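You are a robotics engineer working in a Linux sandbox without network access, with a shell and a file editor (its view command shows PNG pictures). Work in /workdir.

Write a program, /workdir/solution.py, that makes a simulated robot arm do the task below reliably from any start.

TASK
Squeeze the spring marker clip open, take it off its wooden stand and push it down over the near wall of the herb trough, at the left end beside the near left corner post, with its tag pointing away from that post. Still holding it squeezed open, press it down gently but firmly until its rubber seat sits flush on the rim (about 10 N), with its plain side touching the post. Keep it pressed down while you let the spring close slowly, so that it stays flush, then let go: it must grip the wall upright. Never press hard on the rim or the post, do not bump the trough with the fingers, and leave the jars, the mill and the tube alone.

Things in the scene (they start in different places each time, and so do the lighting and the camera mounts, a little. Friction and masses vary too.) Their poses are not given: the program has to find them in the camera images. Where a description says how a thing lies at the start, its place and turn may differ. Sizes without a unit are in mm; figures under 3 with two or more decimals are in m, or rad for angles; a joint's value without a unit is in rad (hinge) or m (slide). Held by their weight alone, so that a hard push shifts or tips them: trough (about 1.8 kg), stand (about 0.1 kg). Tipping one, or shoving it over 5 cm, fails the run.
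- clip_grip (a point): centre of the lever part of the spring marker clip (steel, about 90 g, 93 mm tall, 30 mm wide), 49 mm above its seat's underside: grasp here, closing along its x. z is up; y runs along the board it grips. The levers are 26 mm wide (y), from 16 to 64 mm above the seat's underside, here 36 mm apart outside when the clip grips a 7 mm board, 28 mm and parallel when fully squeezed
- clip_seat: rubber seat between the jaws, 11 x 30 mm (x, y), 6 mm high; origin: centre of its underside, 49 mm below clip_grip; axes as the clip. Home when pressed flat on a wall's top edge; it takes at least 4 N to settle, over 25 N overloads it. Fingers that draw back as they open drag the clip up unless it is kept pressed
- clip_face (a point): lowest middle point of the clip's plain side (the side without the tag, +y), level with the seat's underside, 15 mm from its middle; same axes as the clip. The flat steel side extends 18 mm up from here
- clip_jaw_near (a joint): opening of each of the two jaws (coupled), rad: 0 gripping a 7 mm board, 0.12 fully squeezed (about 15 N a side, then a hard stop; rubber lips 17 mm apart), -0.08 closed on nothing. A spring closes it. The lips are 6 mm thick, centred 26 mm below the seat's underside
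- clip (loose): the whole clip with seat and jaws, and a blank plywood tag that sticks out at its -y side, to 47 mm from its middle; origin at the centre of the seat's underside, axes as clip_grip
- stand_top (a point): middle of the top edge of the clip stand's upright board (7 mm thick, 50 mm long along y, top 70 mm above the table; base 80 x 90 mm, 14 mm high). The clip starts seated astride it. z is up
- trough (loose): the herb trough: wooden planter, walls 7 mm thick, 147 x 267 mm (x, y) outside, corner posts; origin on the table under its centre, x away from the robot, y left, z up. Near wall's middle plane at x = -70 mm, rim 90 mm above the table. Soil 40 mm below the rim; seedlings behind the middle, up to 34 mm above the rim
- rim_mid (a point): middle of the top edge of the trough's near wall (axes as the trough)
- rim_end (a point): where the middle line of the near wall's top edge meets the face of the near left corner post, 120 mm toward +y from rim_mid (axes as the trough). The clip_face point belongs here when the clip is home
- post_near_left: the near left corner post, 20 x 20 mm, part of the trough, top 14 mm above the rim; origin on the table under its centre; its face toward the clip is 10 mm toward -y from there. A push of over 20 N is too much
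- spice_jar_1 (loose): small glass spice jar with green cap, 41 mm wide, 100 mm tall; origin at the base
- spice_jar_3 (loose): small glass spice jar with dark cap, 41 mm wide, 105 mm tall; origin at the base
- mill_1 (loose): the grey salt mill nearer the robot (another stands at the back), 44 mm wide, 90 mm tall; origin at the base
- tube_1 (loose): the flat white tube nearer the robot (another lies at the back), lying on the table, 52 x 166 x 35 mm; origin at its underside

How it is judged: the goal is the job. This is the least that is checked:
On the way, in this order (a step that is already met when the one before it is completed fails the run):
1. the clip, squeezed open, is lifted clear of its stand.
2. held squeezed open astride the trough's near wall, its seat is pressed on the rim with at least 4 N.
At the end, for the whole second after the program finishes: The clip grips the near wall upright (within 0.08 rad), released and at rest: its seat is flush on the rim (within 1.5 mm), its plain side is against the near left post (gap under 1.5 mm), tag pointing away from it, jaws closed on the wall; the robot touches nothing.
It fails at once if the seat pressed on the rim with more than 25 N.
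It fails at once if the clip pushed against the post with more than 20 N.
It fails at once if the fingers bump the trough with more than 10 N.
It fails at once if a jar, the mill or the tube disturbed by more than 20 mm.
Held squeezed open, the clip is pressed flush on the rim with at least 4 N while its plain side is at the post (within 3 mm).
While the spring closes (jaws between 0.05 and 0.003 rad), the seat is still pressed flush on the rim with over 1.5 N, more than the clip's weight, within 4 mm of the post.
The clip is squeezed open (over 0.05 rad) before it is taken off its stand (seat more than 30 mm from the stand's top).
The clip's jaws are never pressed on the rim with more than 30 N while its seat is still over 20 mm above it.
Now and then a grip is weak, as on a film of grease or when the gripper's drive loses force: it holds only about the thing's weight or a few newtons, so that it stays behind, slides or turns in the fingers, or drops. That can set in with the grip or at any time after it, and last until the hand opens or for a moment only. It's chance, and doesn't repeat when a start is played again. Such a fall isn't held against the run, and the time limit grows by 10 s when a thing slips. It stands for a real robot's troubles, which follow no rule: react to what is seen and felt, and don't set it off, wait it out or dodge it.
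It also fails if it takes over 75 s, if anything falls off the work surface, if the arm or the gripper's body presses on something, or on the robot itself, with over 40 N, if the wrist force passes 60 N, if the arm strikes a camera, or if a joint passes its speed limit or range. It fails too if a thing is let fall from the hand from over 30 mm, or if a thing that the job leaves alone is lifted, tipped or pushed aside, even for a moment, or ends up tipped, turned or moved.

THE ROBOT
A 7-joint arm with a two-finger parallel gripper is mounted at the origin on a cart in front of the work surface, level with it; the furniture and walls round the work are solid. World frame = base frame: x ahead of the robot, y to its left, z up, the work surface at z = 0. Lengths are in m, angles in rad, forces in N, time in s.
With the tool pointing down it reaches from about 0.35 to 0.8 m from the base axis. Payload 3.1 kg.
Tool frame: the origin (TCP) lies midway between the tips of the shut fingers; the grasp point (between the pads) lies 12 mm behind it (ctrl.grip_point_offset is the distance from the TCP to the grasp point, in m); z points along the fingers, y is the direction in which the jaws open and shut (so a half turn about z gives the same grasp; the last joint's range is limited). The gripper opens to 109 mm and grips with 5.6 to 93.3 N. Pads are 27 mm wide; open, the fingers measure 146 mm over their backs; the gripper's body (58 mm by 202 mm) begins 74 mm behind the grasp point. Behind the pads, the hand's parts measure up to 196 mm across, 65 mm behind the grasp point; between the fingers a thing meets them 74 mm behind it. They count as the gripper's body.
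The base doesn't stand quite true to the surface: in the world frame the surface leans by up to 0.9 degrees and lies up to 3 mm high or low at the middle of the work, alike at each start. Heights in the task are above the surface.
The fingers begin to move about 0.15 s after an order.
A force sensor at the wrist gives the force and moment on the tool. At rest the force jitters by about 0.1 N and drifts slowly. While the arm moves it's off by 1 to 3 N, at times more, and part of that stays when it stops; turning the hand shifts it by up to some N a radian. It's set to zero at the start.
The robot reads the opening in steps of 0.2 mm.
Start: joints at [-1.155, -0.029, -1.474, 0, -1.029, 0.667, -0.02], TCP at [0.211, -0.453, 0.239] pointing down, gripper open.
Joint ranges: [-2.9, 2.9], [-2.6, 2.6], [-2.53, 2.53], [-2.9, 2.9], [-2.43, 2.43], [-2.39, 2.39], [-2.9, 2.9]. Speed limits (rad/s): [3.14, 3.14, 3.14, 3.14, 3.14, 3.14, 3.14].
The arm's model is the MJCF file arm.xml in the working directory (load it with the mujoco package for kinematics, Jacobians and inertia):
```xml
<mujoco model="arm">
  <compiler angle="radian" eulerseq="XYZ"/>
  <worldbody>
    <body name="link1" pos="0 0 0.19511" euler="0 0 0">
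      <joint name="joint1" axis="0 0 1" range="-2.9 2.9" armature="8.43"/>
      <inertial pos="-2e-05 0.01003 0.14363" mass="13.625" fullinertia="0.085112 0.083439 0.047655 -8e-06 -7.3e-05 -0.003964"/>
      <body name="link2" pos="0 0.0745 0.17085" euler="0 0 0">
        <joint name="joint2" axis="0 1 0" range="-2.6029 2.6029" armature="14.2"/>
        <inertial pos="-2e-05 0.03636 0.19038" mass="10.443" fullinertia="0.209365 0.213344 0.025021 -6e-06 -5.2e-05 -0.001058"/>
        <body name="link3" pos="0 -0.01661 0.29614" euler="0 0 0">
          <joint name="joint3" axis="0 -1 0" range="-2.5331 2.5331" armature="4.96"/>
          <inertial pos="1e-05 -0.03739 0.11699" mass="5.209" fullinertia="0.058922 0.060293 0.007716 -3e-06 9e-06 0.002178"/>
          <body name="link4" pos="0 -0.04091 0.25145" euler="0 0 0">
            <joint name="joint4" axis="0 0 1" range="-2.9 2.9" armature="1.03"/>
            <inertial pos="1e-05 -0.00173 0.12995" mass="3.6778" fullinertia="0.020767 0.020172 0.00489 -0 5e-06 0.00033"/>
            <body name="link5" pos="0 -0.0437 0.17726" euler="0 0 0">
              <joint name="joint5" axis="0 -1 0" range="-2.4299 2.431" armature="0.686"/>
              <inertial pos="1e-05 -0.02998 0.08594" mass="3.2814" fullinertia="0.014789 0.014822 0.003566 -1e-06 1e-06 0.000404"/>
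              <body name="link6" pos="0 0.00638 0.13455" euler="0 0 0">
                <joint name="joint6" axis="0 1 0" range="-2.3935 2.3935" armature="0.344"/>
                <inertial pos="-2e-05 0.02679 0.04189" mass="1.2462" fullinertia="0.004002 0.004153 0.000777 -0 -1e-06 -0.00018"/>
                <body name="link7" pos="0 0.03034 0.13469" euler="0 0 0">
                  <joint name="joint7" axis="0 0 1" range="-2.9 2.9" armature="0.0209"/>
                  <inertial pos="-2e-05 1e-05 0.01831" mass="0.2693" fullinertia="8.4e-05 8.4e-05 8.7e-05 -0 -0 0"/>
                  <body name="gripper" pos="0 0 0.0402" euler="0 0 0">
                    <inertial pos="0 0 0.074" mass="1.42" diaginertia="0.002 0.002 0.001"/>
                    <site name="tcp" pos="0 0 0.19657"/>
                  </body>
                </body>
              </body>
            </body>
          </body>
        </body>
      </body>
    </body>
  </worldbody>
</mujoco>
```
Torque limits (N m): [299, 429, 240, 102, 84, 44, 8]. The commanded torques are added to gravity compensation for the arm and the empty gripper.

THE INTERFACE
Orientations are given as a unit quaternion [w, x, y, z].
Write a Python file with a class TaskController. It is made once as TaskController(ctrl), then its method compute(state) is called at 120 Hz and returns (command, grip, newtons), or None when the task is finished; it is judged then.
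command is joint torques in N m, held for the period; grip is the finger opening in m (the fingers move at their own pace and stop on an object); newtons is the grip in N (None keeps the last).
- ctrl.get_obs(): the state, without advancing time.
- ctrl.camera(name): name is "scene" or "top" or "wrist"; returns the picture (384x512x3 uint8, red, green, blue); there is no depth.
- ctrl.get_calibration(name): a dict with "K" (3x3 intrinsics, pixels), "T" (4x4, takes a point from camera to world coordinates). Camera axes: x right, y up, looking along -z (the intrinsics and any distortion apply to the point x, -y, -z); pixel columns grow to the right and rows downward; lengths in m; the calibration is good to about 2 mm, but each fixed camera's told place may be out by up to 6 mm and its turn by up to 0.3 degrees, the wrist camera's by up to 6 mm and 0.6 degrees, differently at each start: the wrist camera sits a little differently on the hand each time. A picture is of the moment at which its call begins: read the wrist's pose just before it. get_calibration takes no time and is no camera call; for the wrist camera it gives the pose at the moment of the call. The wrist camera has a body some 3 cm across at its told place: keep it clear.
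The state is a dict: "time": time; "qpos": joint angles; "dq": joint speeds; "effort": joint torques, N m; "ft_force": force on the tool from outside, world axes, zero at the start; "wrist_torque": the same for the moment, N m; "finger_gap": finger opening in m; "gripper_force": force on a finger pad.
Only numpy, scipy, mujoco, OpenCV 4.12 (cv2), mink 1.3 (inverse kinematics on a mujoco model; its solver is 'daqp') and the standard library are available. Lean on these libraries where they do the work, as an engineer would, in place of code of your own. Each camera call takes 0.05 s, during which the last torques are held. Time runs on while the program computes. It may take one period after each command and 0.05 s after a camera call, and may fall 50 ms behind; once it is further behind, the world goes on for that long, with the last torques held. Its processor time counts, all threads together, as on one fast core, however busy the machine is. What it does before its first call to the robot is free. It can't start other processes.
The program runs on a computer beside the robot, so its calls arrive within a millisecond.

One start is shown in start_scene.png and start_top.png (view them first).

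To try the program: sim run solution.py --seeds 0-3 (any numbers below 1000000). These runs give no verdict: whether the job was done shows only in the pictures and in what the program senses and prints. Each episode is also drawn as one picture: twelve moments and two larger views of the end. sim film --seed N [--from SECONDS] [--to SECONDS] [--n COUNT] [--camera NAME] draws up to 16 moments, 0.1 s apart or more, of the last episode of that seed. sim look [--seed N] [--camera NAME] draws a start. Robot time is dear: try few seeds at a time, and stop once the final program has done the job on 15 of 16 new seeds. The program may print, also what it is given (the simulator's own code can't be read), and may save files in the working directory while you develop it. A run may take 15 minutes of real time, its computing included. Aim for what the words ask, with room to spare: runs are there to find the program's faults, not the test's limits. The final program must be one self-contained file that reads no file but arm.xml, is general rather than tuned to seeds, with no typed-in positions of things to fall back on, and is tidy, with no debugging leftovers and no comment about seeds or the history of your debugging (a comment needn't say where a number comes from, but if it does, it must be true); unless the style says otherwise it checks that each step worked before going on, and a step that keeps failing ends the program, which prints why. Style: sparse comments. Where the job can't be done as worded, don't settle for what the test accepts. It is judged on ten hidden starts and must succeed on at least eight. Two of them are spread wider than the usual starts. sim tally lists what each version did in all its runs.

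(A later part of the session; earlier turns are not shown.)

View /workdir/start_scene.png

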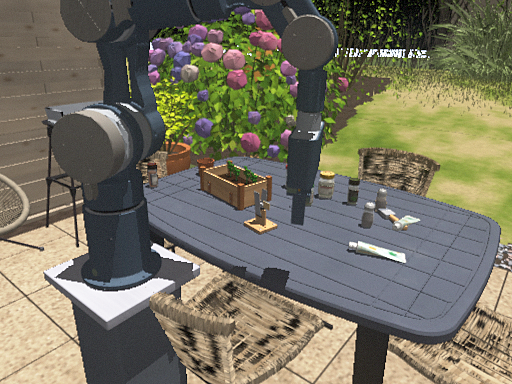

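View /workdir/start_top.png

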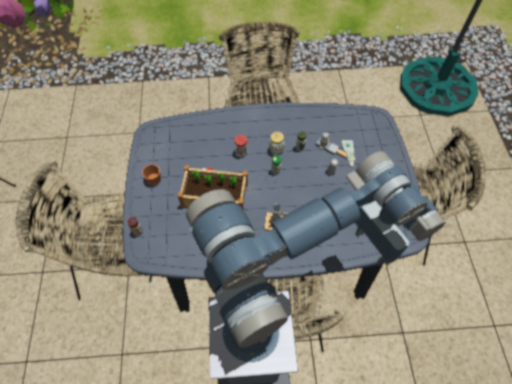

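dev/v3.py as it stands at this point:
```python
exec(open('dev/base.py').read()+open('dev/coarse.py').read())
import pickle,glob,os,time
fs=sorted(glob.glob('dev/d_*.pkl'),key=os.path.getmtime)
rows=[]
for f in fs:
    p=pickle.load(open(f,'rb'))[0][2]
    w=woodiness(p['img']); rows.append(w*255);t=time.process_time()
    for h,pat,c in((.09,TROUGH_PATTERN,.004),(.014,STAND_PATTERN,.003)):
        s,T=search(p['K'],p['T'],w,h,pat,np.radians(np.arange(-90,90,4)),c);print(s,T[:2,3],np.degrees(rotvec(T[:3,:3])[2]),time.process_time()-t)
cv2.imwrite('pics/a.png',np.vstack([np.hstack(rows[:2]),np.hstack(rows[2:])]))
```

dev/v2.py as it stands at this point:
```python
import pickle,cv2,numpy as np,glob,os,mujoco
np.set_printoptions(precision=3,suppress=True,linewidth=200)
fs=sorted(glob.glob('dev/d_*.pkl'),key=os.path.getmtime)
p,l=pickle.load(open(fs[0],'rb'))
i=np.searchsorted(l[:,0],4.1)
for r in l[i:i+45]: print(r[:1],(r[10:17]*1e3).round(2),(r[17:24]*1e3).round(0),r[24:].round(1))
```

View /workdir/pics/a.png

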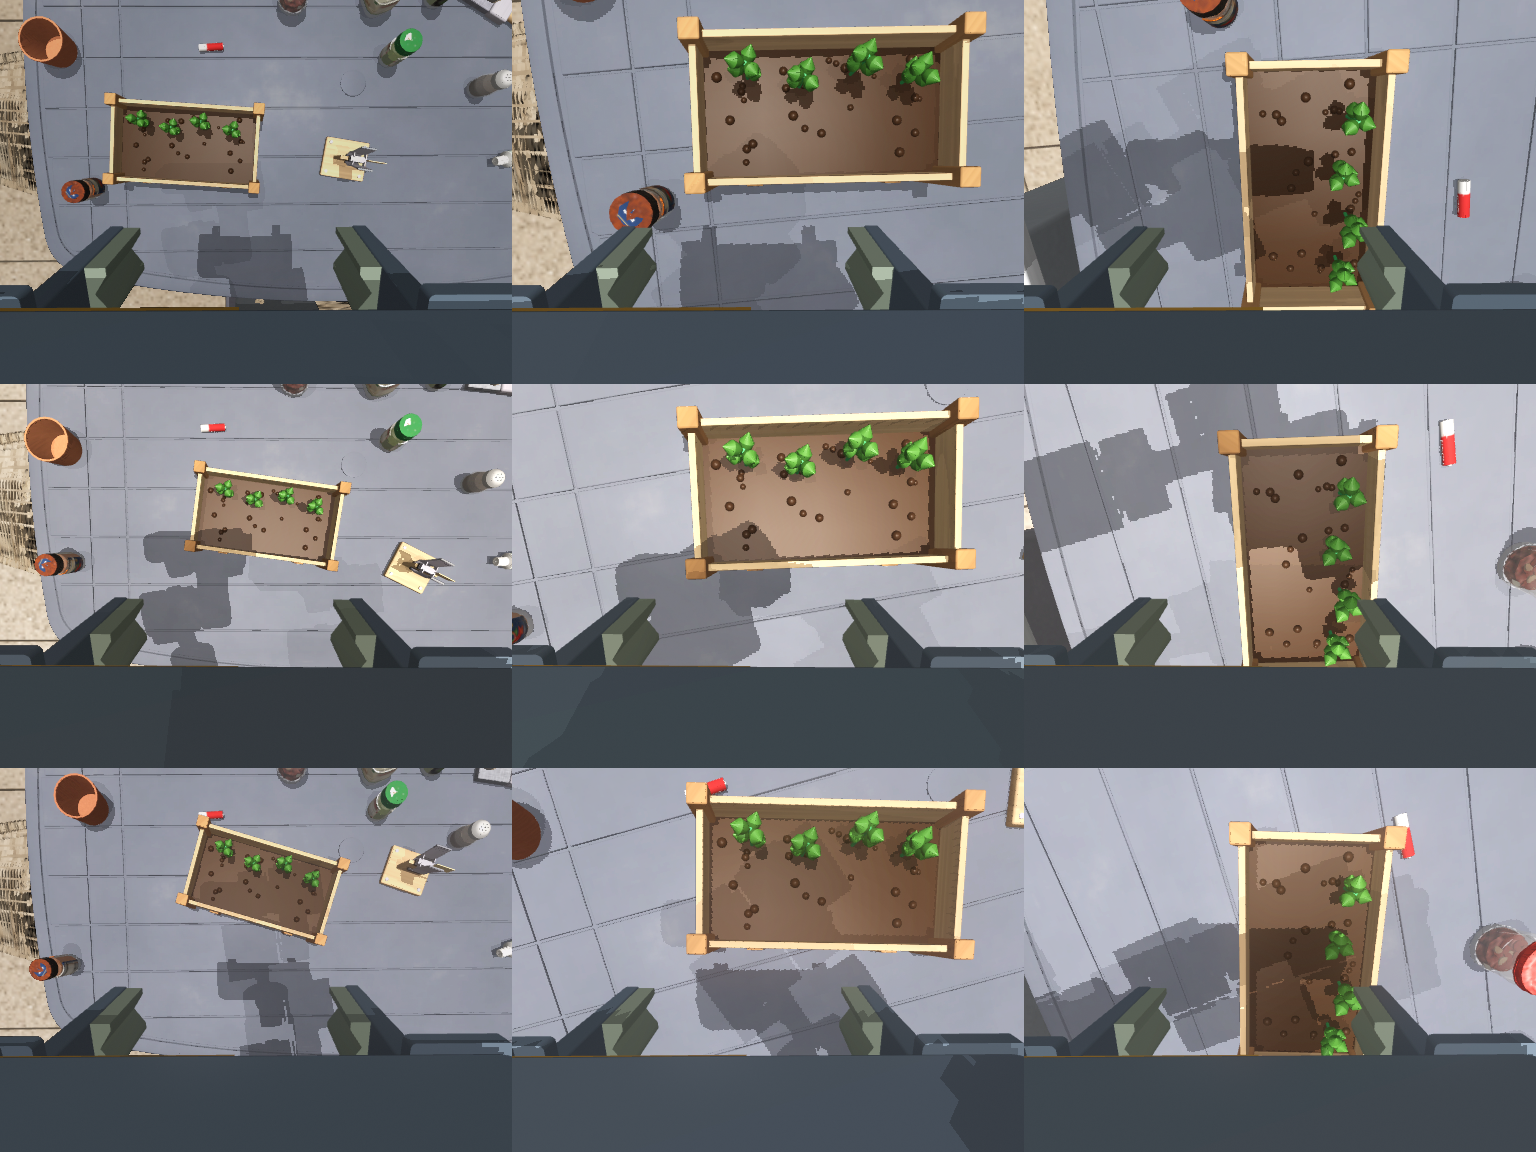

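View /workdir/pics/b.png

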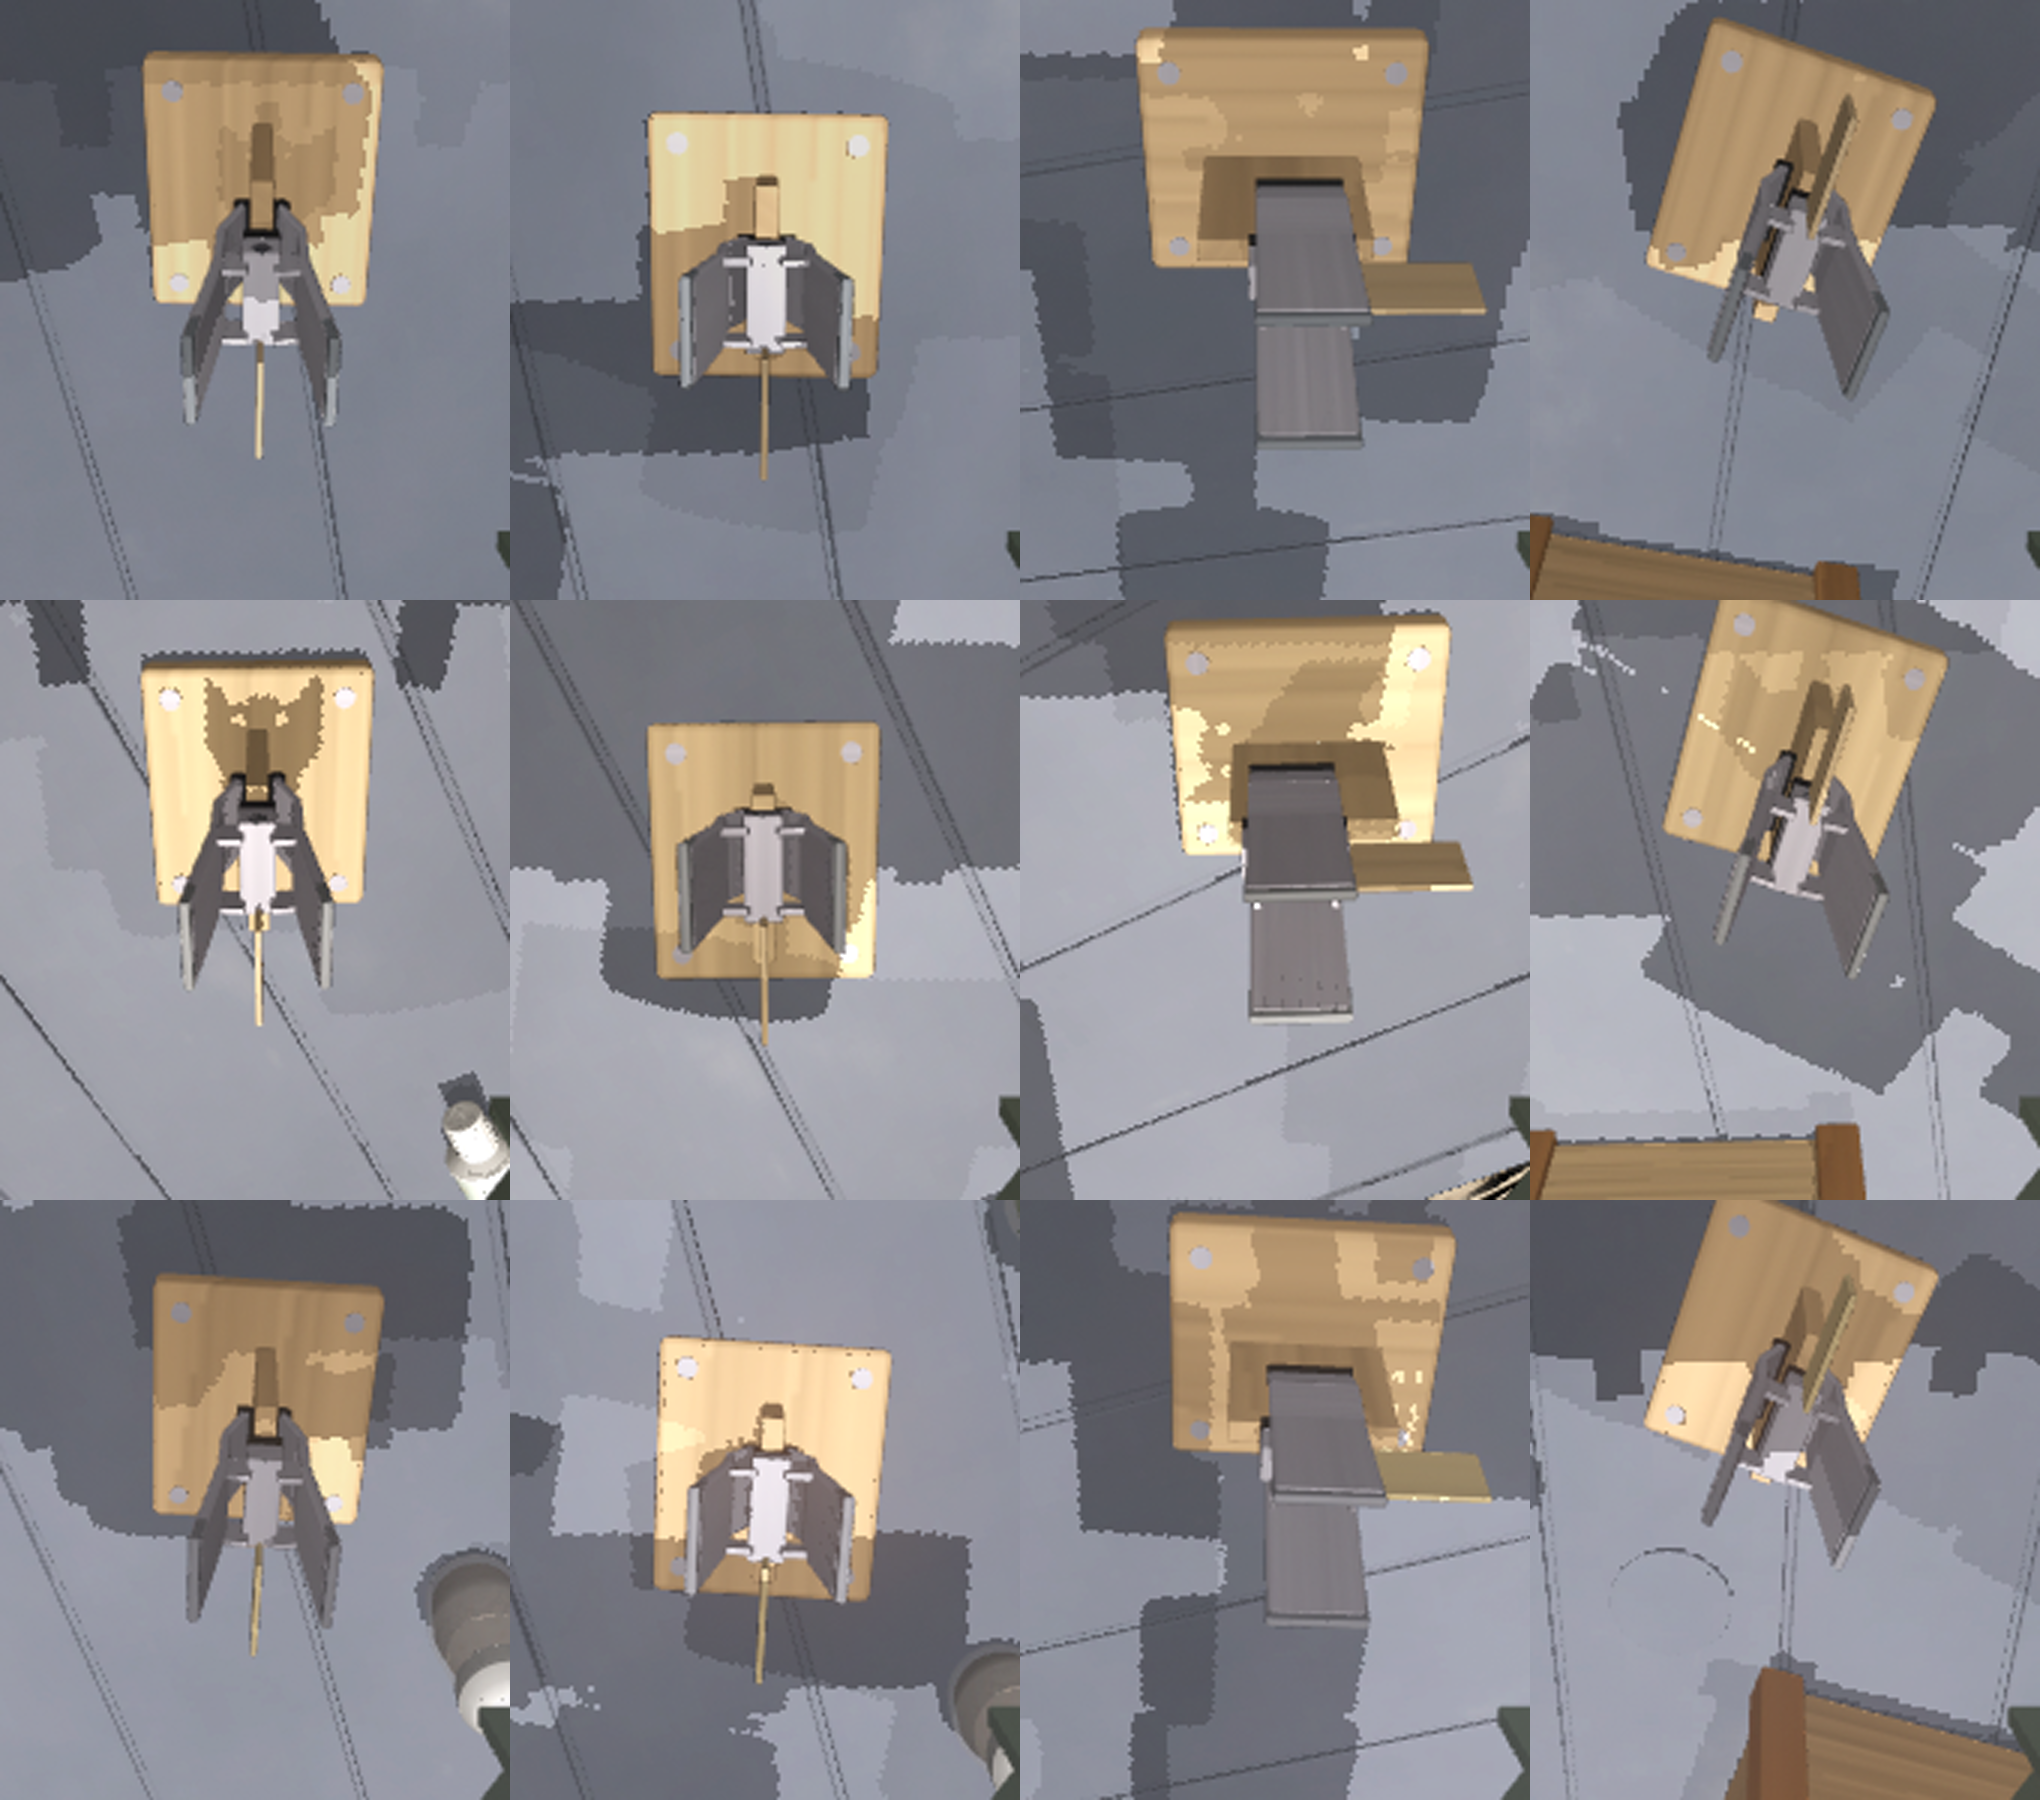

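```bash
cd /workdir; cat > dev/fit.py <<'E'


def apply(T, points):
    return points @ T[:3, :3].T + T[:3, 3]


def warmth(image):
    r, _, b = cv2.split(image.astype(np.float32))
    return r - b


class Shape:
    """A body made of boxes (centre, half sizes, lean about y, wooden), with points along their edges."""

    def __init__(self, boxes, step):
        self.frames = np.array([pose(rot([0, lean, 0]), centre) for centre, _, lean, _ in boxes])
        self.half = np.array([half for _, half, _, _ in boxes])
        self.wooden = np.array([wooden for *_, wooden in boxes])
        rows = []
        for index, (T, half) in enumerate(zip(self.frames, self.half)):
            for a, b, c in ((0, 1, 2), (1, 2, 0), (2, 0, 1)):
                count = int(2 * half[a] / step)
                for sb, sc in ((1, 1), (1, -1), (-1, 1), (-1, -1)):
                    along, one, other = T[:3, a], sb * T[:3, b], sc * T[:3, c]
                    for t in ((np.arange(count) + 0.5) / count * 2 - 1) * 0.9 * half[a]:
                        rows.append(np.r_[T[:3, 3] + t * along + half[b] * one + half[c] * other, along, one, other, index])
        rows = np.array(rows)
        self.points, self.along, self.one, self.other = np.split(rows[:, :12], 4, axis=1)
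        self.box = rows[:, 12].astype(int)

    def trace(self, eye, points):
        """For rays from the eye through the points: the first box hit (-1: none) and how far along."""
        R, p = self.frames[:, :3, :3], self.frames[:, :3, 3]
        origin = np.einsum("bi,bij->bj", eye - p, R)[:, None]
        ray = (points - eye) @ R + 1e-12
        a, b = (-self.half[:, None] - origin) / ray, (self.half[:, None] - origin) / ray
        near, far = np.minimum(a, b).max(2), np.maximum(a, b).min(2)
        near = np.where(near < far, near, np.inf)
        return np.where(np.isfinite(near.min(0)), near.argmin(0), -1), near.min(0)
E
cat > dev/v4.py <<'E'
exec(open('dev/base.py').read()+open('dev/coarse.py').read()+open('dev/fit.py').read())
import pickle,glob,os,time
np.set_printoptions(precision=2,suppress=True,linewidth=200)
TROUGH=Shape([((x,0,.045),(.0035,.12,.045),0,True) for x in(-.07,.07)]+[((0,y,.045),(.06,.0035,.045),0,True) for y in(-.13,.13)]+[((x,y,.052),(.01,.01,.052),0,True) for x in(-.07,.07) for y in(-.13,.13)]+[((0,0,.025),(.0665,.1265,.025),0,True)],.005)
STAND=Shape([((0,0,.007),(.04,.045,.007),0,True),((0,0,.042),(.0035,.025,.028),0,True)],.003)
def poses(x):
    S=pose(rot([x[6],x[7],0]),(.55,0,x[8]))@pose(p=(-.55,0,0))
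    return pose(rot(x[:3]),x[3:6]),S@pose(rot(x[11]*UP),(x[9],x[10],0)),S@pose(rot(x[14]*UP),(x[12],x[13],0))
def edges(p,C,sh,B,reach):
    eye=apply(np.linalg.inv(B),C[:3,3]); d=eye-sh.points
    f1,f2=(d*sh.one).sum(1)>0,(d*sh.other).sum(1)>0
    k=np.flatnonzero(f1!=f2); P=sh.points[k]; d=d[k]
    out=np.cross(sh.along[k],d); out/=np.linalg.norm(out,axis=1)[:,None]; out*=np.sign((out*(sh.one+sh.other)[k]).sum(1))[:,None]
    ok=(sh.trace(eye,P+.0012*out)[0]<0)&(sh.trace(eye,P-.0005*out)[0]==sh.box[k])
    P,out,al=P[ok],out[ok],sh.along[k][ok]
    uv=project(p['K'],C,apply(B,P)); t=project(p['K'],C,apply(B,P+.001*al))-uv; n=np.c_[t[:,1],-t[:,0]];n/=np.linalg.norm(n,axis=1)[:,None]
    n*=np.sign(((project(p['K'],C,apply(B,P+.001*out))-uv)*n).sum(1))[:,None]
    ok=(uv>5).all(1)&(uv[:,0]<506)&((uv[:,1]<205)|((abs(uv[:,0]-240)<70)&(uv[:,1]<275)))
    P,uv,n=P[ok],uv[ok],n[ok]
    if not len(P): return P,uv,n
    s=np.arange(-reach-1,reach+1.1,.5)
    pr=cv2.remap(p['w'],(uv[:,None]+s[:,None]*n[:,None]).astype(np.float32),None,cv2.INTER_LINEAR)
    g=pr[:,:-2]-pr[:,2:]; i=np.clip(g.argmax(1),1,g.shape[1]-2); r=np.arange(len(i))
    a,b,c=g[r,i-1],g[r,i],g[r,i+1]
    off=s[i+1]+.5*np.clip(.5*(a-c)/(a-2*b+c-1e-6),-1,1)
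    ok=b>12
    return P[ok],(uv+off[:,None]*n)[ok],n[ok]
fs=sorted(glob.glob('dev/d_*.pkl'),key=os.path.getmtime)
res=[]
for f in fs:
    pics,_,tr,st=pickle.load(open(f,'rb'))
    for p in pics:p['w']=cv2.GaussianBlur(warmth(p['img']),(0,0),.7)
    x=np.r_[np.zeros(9),tr[:2,3],rotvec(tr[:3,:3])[2],st[:2,3],rotvec(st[:3,:3])[2]]
    sig=np.r_[[.007]*3,[.004]*3,.01,.01,.003]
    for reach in(10,6,4,2,2):
        M,*B=poses(x)
        obs=[(p,j,*edges(p,p['T']@M,sh,B[j],reach)) for i,p in enumerate(pics) for j,sh in enumerate((TROUGH,STAND)) if i==0 or (i<3)==(j==0)]
        def r(x):
            M,*B=poses(x)
            return np.concatenate([((project(p['K'],p['T']@M,apply(B[j],P))-uv)*n).sum(1) for p,j,P,uv,n in obs]+[x[:9]/sig])
        o=least_squares(r,x,loss='cauchy',f_scale=reach/5,x_scale=.001);x=o.x
    print(x*1e3,len(o.fun),np.median(abs(o.fun)))
    M,*B=poses(x);ims=[]
    res.append((pics,M,B))
    for p,j,P,uv,n in obs:
        e=((project(p['K'],p['T']@M,apply(B[j],P))-uv)*n).sum(1);print('  ',j,len(P),np.median(e).round(2),np.median(abs(e)).round(2))
pickle.dump(res,open('dev/res.pkl','wb'))
ims=[]
for p in pics[1:3]:
    im=cv2.resize(p['img'],None,fx=4,fy=4,interpolation=cv2.INTER_CUBIC)
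    C=p['T']@M;eye=apply(np.linalg.inv(B[0]),C[:3,3]);v=TROUGH.trace(eye,TROUGH.points)[1]>.998
    for u in project(p['K'],C,apply(B[0],TROUGH.points[v])): cv2.circle(im,tuple(((u+.5)*4-.5).round().astype(int).tolist()),1,(255,0,0),-1)
    ims.append(im[:850,600:1950])
cv2.imwrite('pics/a.png',np.vstack(ims)[...,::-1])
E
python dev/v4.py
```

View /workdir/pics/a.png

```text
[   4.8    -2.48   -3.79   -1.55   -0.45   -1.86   16.32  -19.     -1.46  553.46  190.34  -69.58  524.88 -122.88 -170.72] 1217 0.26159568899186675
   0 280 0.07 0.22
   1 105 0.03 0.3
   0 244 0.04 0.36
   0 161 0.19 0.39
   1 108 0.15 0.21
   1 106 -0.01 0.14
   1 101 0.21 0.21
   1 103 0.01 0.2
[   0.82    0.94    4.75   -0.56   -6.      3.9    12.27  -28.21   -0.36  566.35   42.68 -136.75  467.45 -265.47 -454.78] 1202 0.27021262967889503
   0 265 0.06 0.26
   1 99 0.15 0.22
   0 241 0.01 0.4
   0 162 0.13 0.33
   1 106 0.06 0.14
   1 120 0.04 0.2
   1 96 0.16 0.27
   1 104 0.01 0.22
[   2.59    1.25  -10.18    1.     -3.41    6.47   18.85  -13.22   -0.83  603.35   47.72 -293.34  636.02 -253.09 -329.42] 1186 0.2682276149712901
   0 251 0.1 0.21
   1 101 0.66 0.66
   0 240 0.04 0.31
   0 163 0.11 0.45
   1 106 0.08 0.1
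   1 116 0.04 0.14
   1 100 0.19 0.2
   1 100 -0.01 0.22
```

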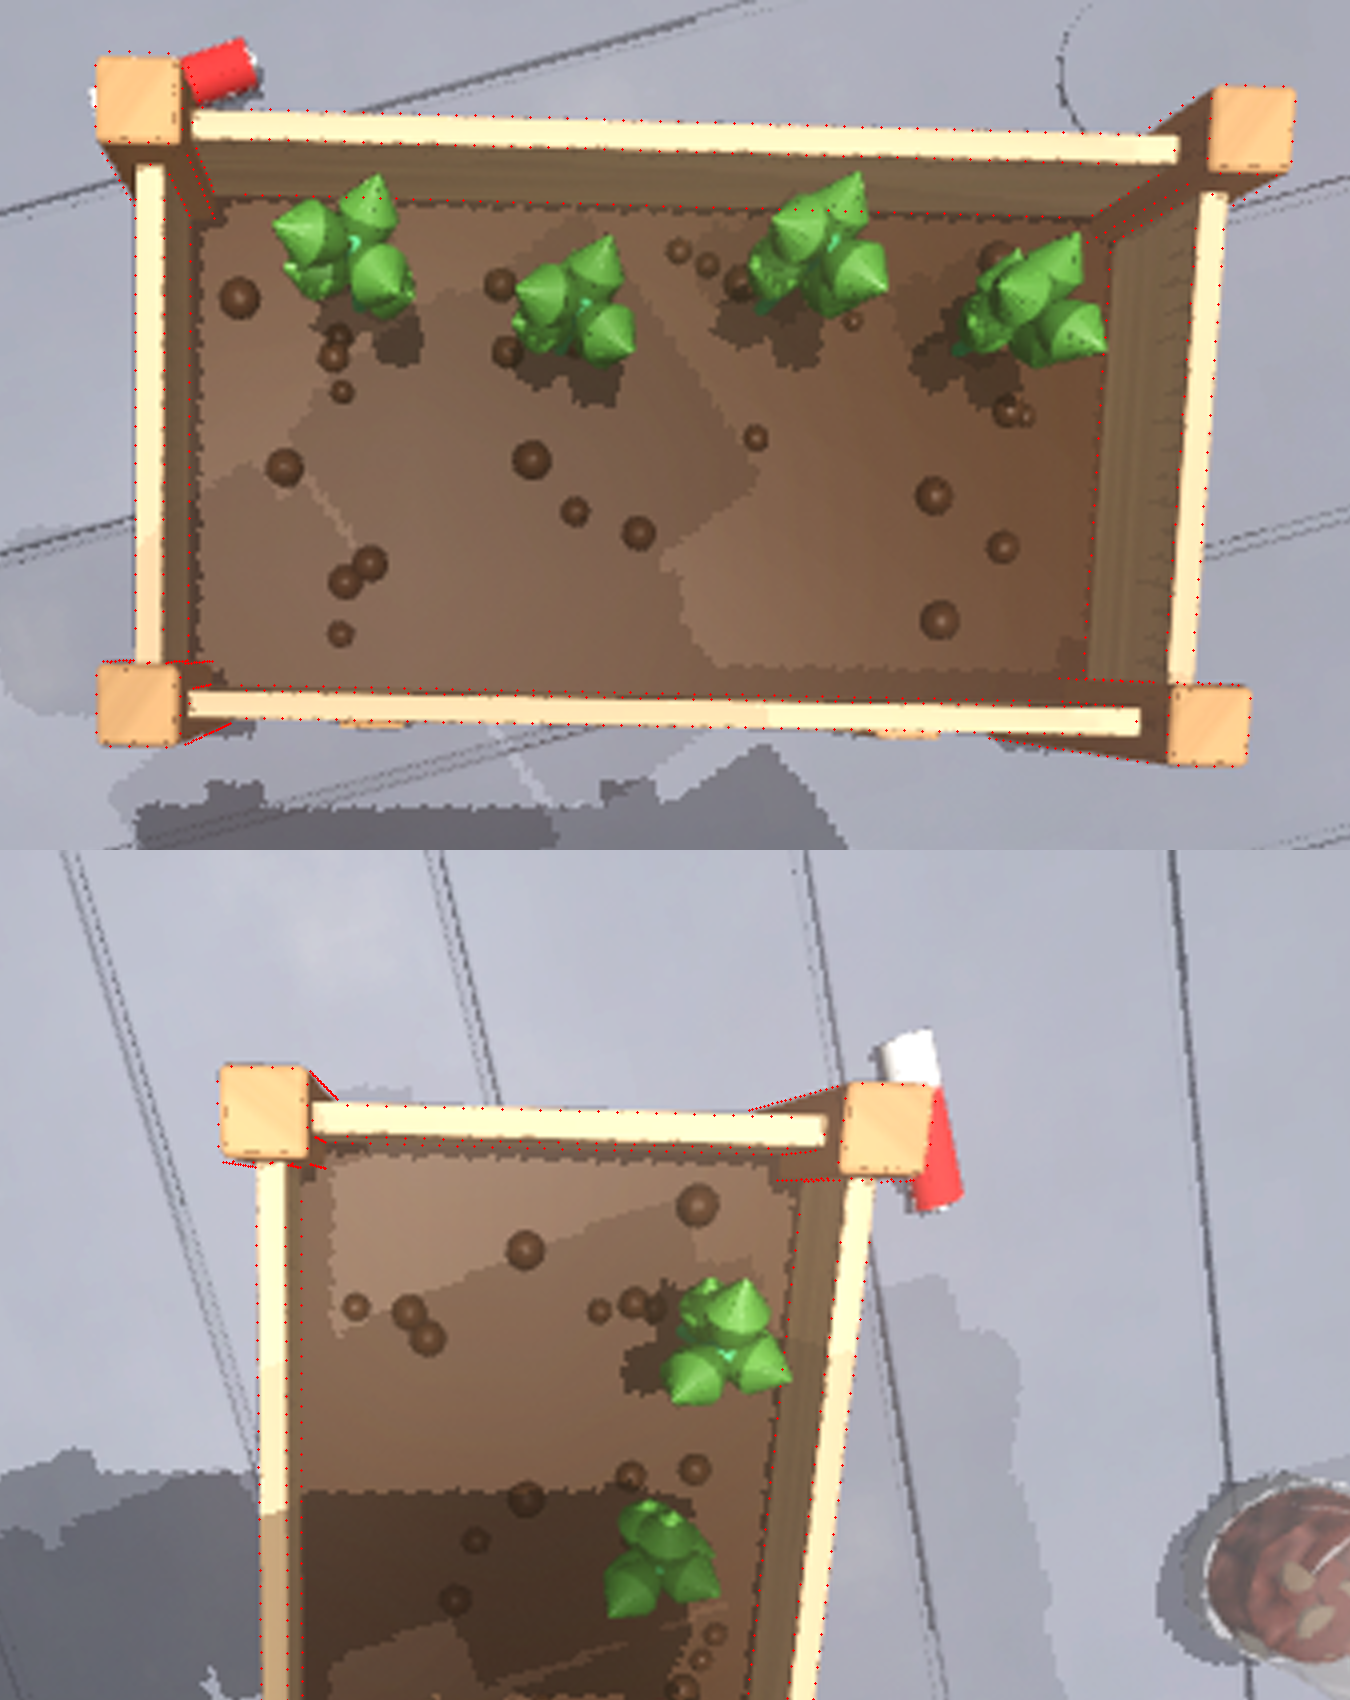

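```bash
cd /workdir; python - <<'E'
s=open('dev/v4.py').read()
s=s[:s.index('fs=sorted')]
s=s.replace("def edges(p,C,sh,B,reach):","""def pj(K,C,P,x):
    c=(P-C[:3,3])@C[:3,:3]; u=np.c_[c[:,0],-c[:,1]]/-c[:,2:]
    return K[:2,2]+x[17:19]*1000+u*K[0,0]*(1+x[15]+x[16]*(u*u).sum(1,keepdims=True))
def edges(p,C,sh,B,reach):
    project=lambda K,C,P:pj(K,C,P,x)""")
s+='''
fs=sorted(glob.glob('dev/d_*.pkl'),key=os.path.getmtime)
for mode,ex in (('d',[1e-6]*4),('n',[1e-6]*4),('n',[.05,.1,1e-6,1e-6]),('d',[.05,.1,1e-6,1e-6]),('n',[.05,.1,.01,.01])):
  print(mode,ex)
  for f in fs:
    pics,_,tr,st=pickle.load(open(f,'rb'))
    for p in pics:
        r,g,b=cv2.split(p['img'].astype(np.float32))
        p['w']=cv2.GaussianBlur(r-b if mode=='d' else np.clip(300*(r-b)/(r+b+10),-10,45),(0,0),.7)
    x=np.r_[np.zeros(9),tr[:2,3],rotvec(tr[:3,:3])[2],st[:2,3],rotvec(st[:3,:3])[2],0,0,0,0]
    sig=np.r_[[.007]*3,[.004]*3,.01,.01,.003]
    for reach in(10,6,4,2,2):
        M,*B=poses(x)
        obs=[(p,j,*edges(p,p['T']@M,sh,B[j],reach)) for i,p in enumerate(pics) for j,sh in enumerate((TROUGH,STAND)) if i==0 or (i<3)==(j==0)]
        def r(x):
            M,*B=poses(x)
            return np.concatenate([((pj(p['K'],p['T']@M,apply(B[j],P),x)-uv)*n).sum(1) for p,j,P,uv,n in obs]+[x[:9]/sig,x[15:]/ex])
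        o=least_squares(r,x,loss='cauchy',f_scale=reach/5,x_scale=.001);x=o.x
    print(x*1e3,len(o.fun),np.median(abs(o.fun)).round(3))
'''
open('dev/v5.py','w').write(s)
E
python dev/v5.py
```

```text
d [1e-06, 1e-06, 1e-06, 1e-06]
[   4.8    -2.48   -3.79   -1.55   -0.45   -1.86   16.32  -19.     -1.46  553.46  190.34  -69.58  524.88 -122.88 -170.72    0.      0.     -0.     -0.  ] 1221 0.258
[   0.82    0.94    4.75   -0.56   -6.      3.9    12.27  -28.21   -0.36  566.35   42.68 -136.75  467.45 -265.47 -454.78    0.      0.     -0.     -0.  ] 1206 0.269
[   2.59    1.25  -10.18    1.     -3.41    6.47   18.85  -13.22   -0.83  603.35   47.72 -293.34  636.02 -253.09 -329.42    0.      0.     -0.     -0.  ] 1190 0.266
n [1e-06, 1e-06, 1e-06, 1e-06]
[   5.01   -2.8    -3.78   -1.57   -0.29   -3.1    14.48  -13.84   -1.54  553.02  190.    -69.37  524.87 -122.93 -170.87    0.      0.     -0.     -0.  ] 1193 0.253
[   0.82    0.24    4.88   -0.78   -5.71    2.51   13.86  -16.28   -0.75  565.47   42.71 -135.11  467.42 -265.43 -455.01    0.     -0.     -0.     -0.  ] 1197 0.258
[   3.56   -0.16   -7.77    0.68   -3.56    5.24   15.8    -8.62   -1.08  603.14   47.49 -290.73  636.11 -253.06 -327.86    0.     -0.     -0.     -0.  ] 1185 0.246
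n [0.05, 0.1, 1e-06, 1e-06]
[   5.55   -2.28   -3.7    -1.39   -0.47   -1.66   14.21  -14.72   -1.66  553.11  190.02  -69.43  524.88 -122.91 -171.34    4.13    1.73   -0.     -0.  ] 1191 0.253
[   1.74   -0.37    4.8    -1.01   -6.06    4.12   12.83  -19.58   -0.8   565.73   42.61 -135.14  467.44 -265.43 -454.48    5.14   -1.53   -0.     -0.  ] 1198 0.261
[   3.96   -0.37   -7.86    0.6    -3.71    5.86   16.02   -9.48   -1.12  603.2    47.48 -290.72  636.11 -253.05 -327.9     2.03   -0.55   -0.     -0.  ] 1184 0.245
d [0.05, 0.1, 1e-06, 1e-06]
[   5.53   -1.83   -3.69   -1.32   -0.71   -0.13   15.55  -21.79   -1.58  553.71  190.36  -69.64  524.91 -122.88 -171.41    5.07    1.18   -0.     -0.  ] 1222 0.254
[   1.67    0.45    4.56   -0.76   -6.32    5.4    12.5   -29.46   -0.34  566.48   42.73 -136.55  467.44 -265.46 -455.11    4.45   -1.28   -0.     -0.  ] 1207 0.273
[   2.57    1.02  -10.01    0.93   -3.39    6.83   18.66  -13.46   -0.99  603.38   47.73 -293.34  636.04 -253.07 -329.4     0.05    5.47   -0.     -0.  ] 1190 0.265
n [0.05, 0.1, 0.01, 0.01]
[  10.18    4.07   -2.85   -1.54   -0.74   -0.69   14.82  -16.25   -1.72  553.23  190.14  -69.22  524.9  -122.92 -171.12    8.02   -1.68   -2.38   -1.38] 1192 0.218
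[   3.61    7.99    5.83   -1.16   -6.08    3.62   13.78  -18.91   -0.7   565.66   42.75 -134.57  467.45 -265.45 -454.28    4.41   -9.64   -3.06   -0.71] 1200 0.249
[   4.71    7.79   -6.57    0.38   -3.77    5.81   16.79  -10.84   -1.15  603.39   47.64 -290.11  636.14 -253.06 -327.3     2.31   -8.98   -3.06   -0.23] 1183 0.226
```

```bash
cd /workdir; cat > dev/v6.py <<'E'
exec(open('dev/base.py').read()+open('dev/coarse.py').read()+open('dev/fit.py').read())
import pickle
res=pickle.load(open('dev/res.pkl','rb'))
rows=[]
for pics,M,B in res[:2]:
    row=[]
    for i,axis,val in((5,0,0),(5,0,.019),(4,2,.134),(3,1,.015)):
        p=pics[i];s=6
        a,b=np.meshgrid((np.arange(120*s)/s-65)/1e3,(150-np.arange(130*s)/s)/1e3)
        if axis==0:P=np.stack([a*0+val,a,b],-1)
        elif axis==2:P=np.stack([b-.085,a,a*0+val],-1)
        else:P=np.stack([a,a*0+val,b],-1)
        uv=project(p['K'],p['T']@M,apply(B[1],P.reshape(-1,3))).reshape(*a.shape,2).astype(np.float32)
        im=cv2.remap(p['img'],uv,None,cv2.INTER_CUBIC)
        for k in range(-60,60,10):
            im[::4,(k+65)*s]=(255,0,0);cv2.putText(im,str(k),((k+65)*s,12),0,.4,(255,255,0))
        for k in range(30,150,10):
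            im[(150-k)*s,::4]=(255,0,0);cv2.putText(im,str(k-70 if axis!=2 else k-85),(0,(150-k)*s),0,.4,(255,255,0))
        row.append(im)
    rows.append(np.hstack([row[0],row[2],row[3]]))
cv2.imwrite('pics/a.png',np.vstack(rows)[...,::-1])
E
python dev/v6.py
```

View /workdir/pics/a.png

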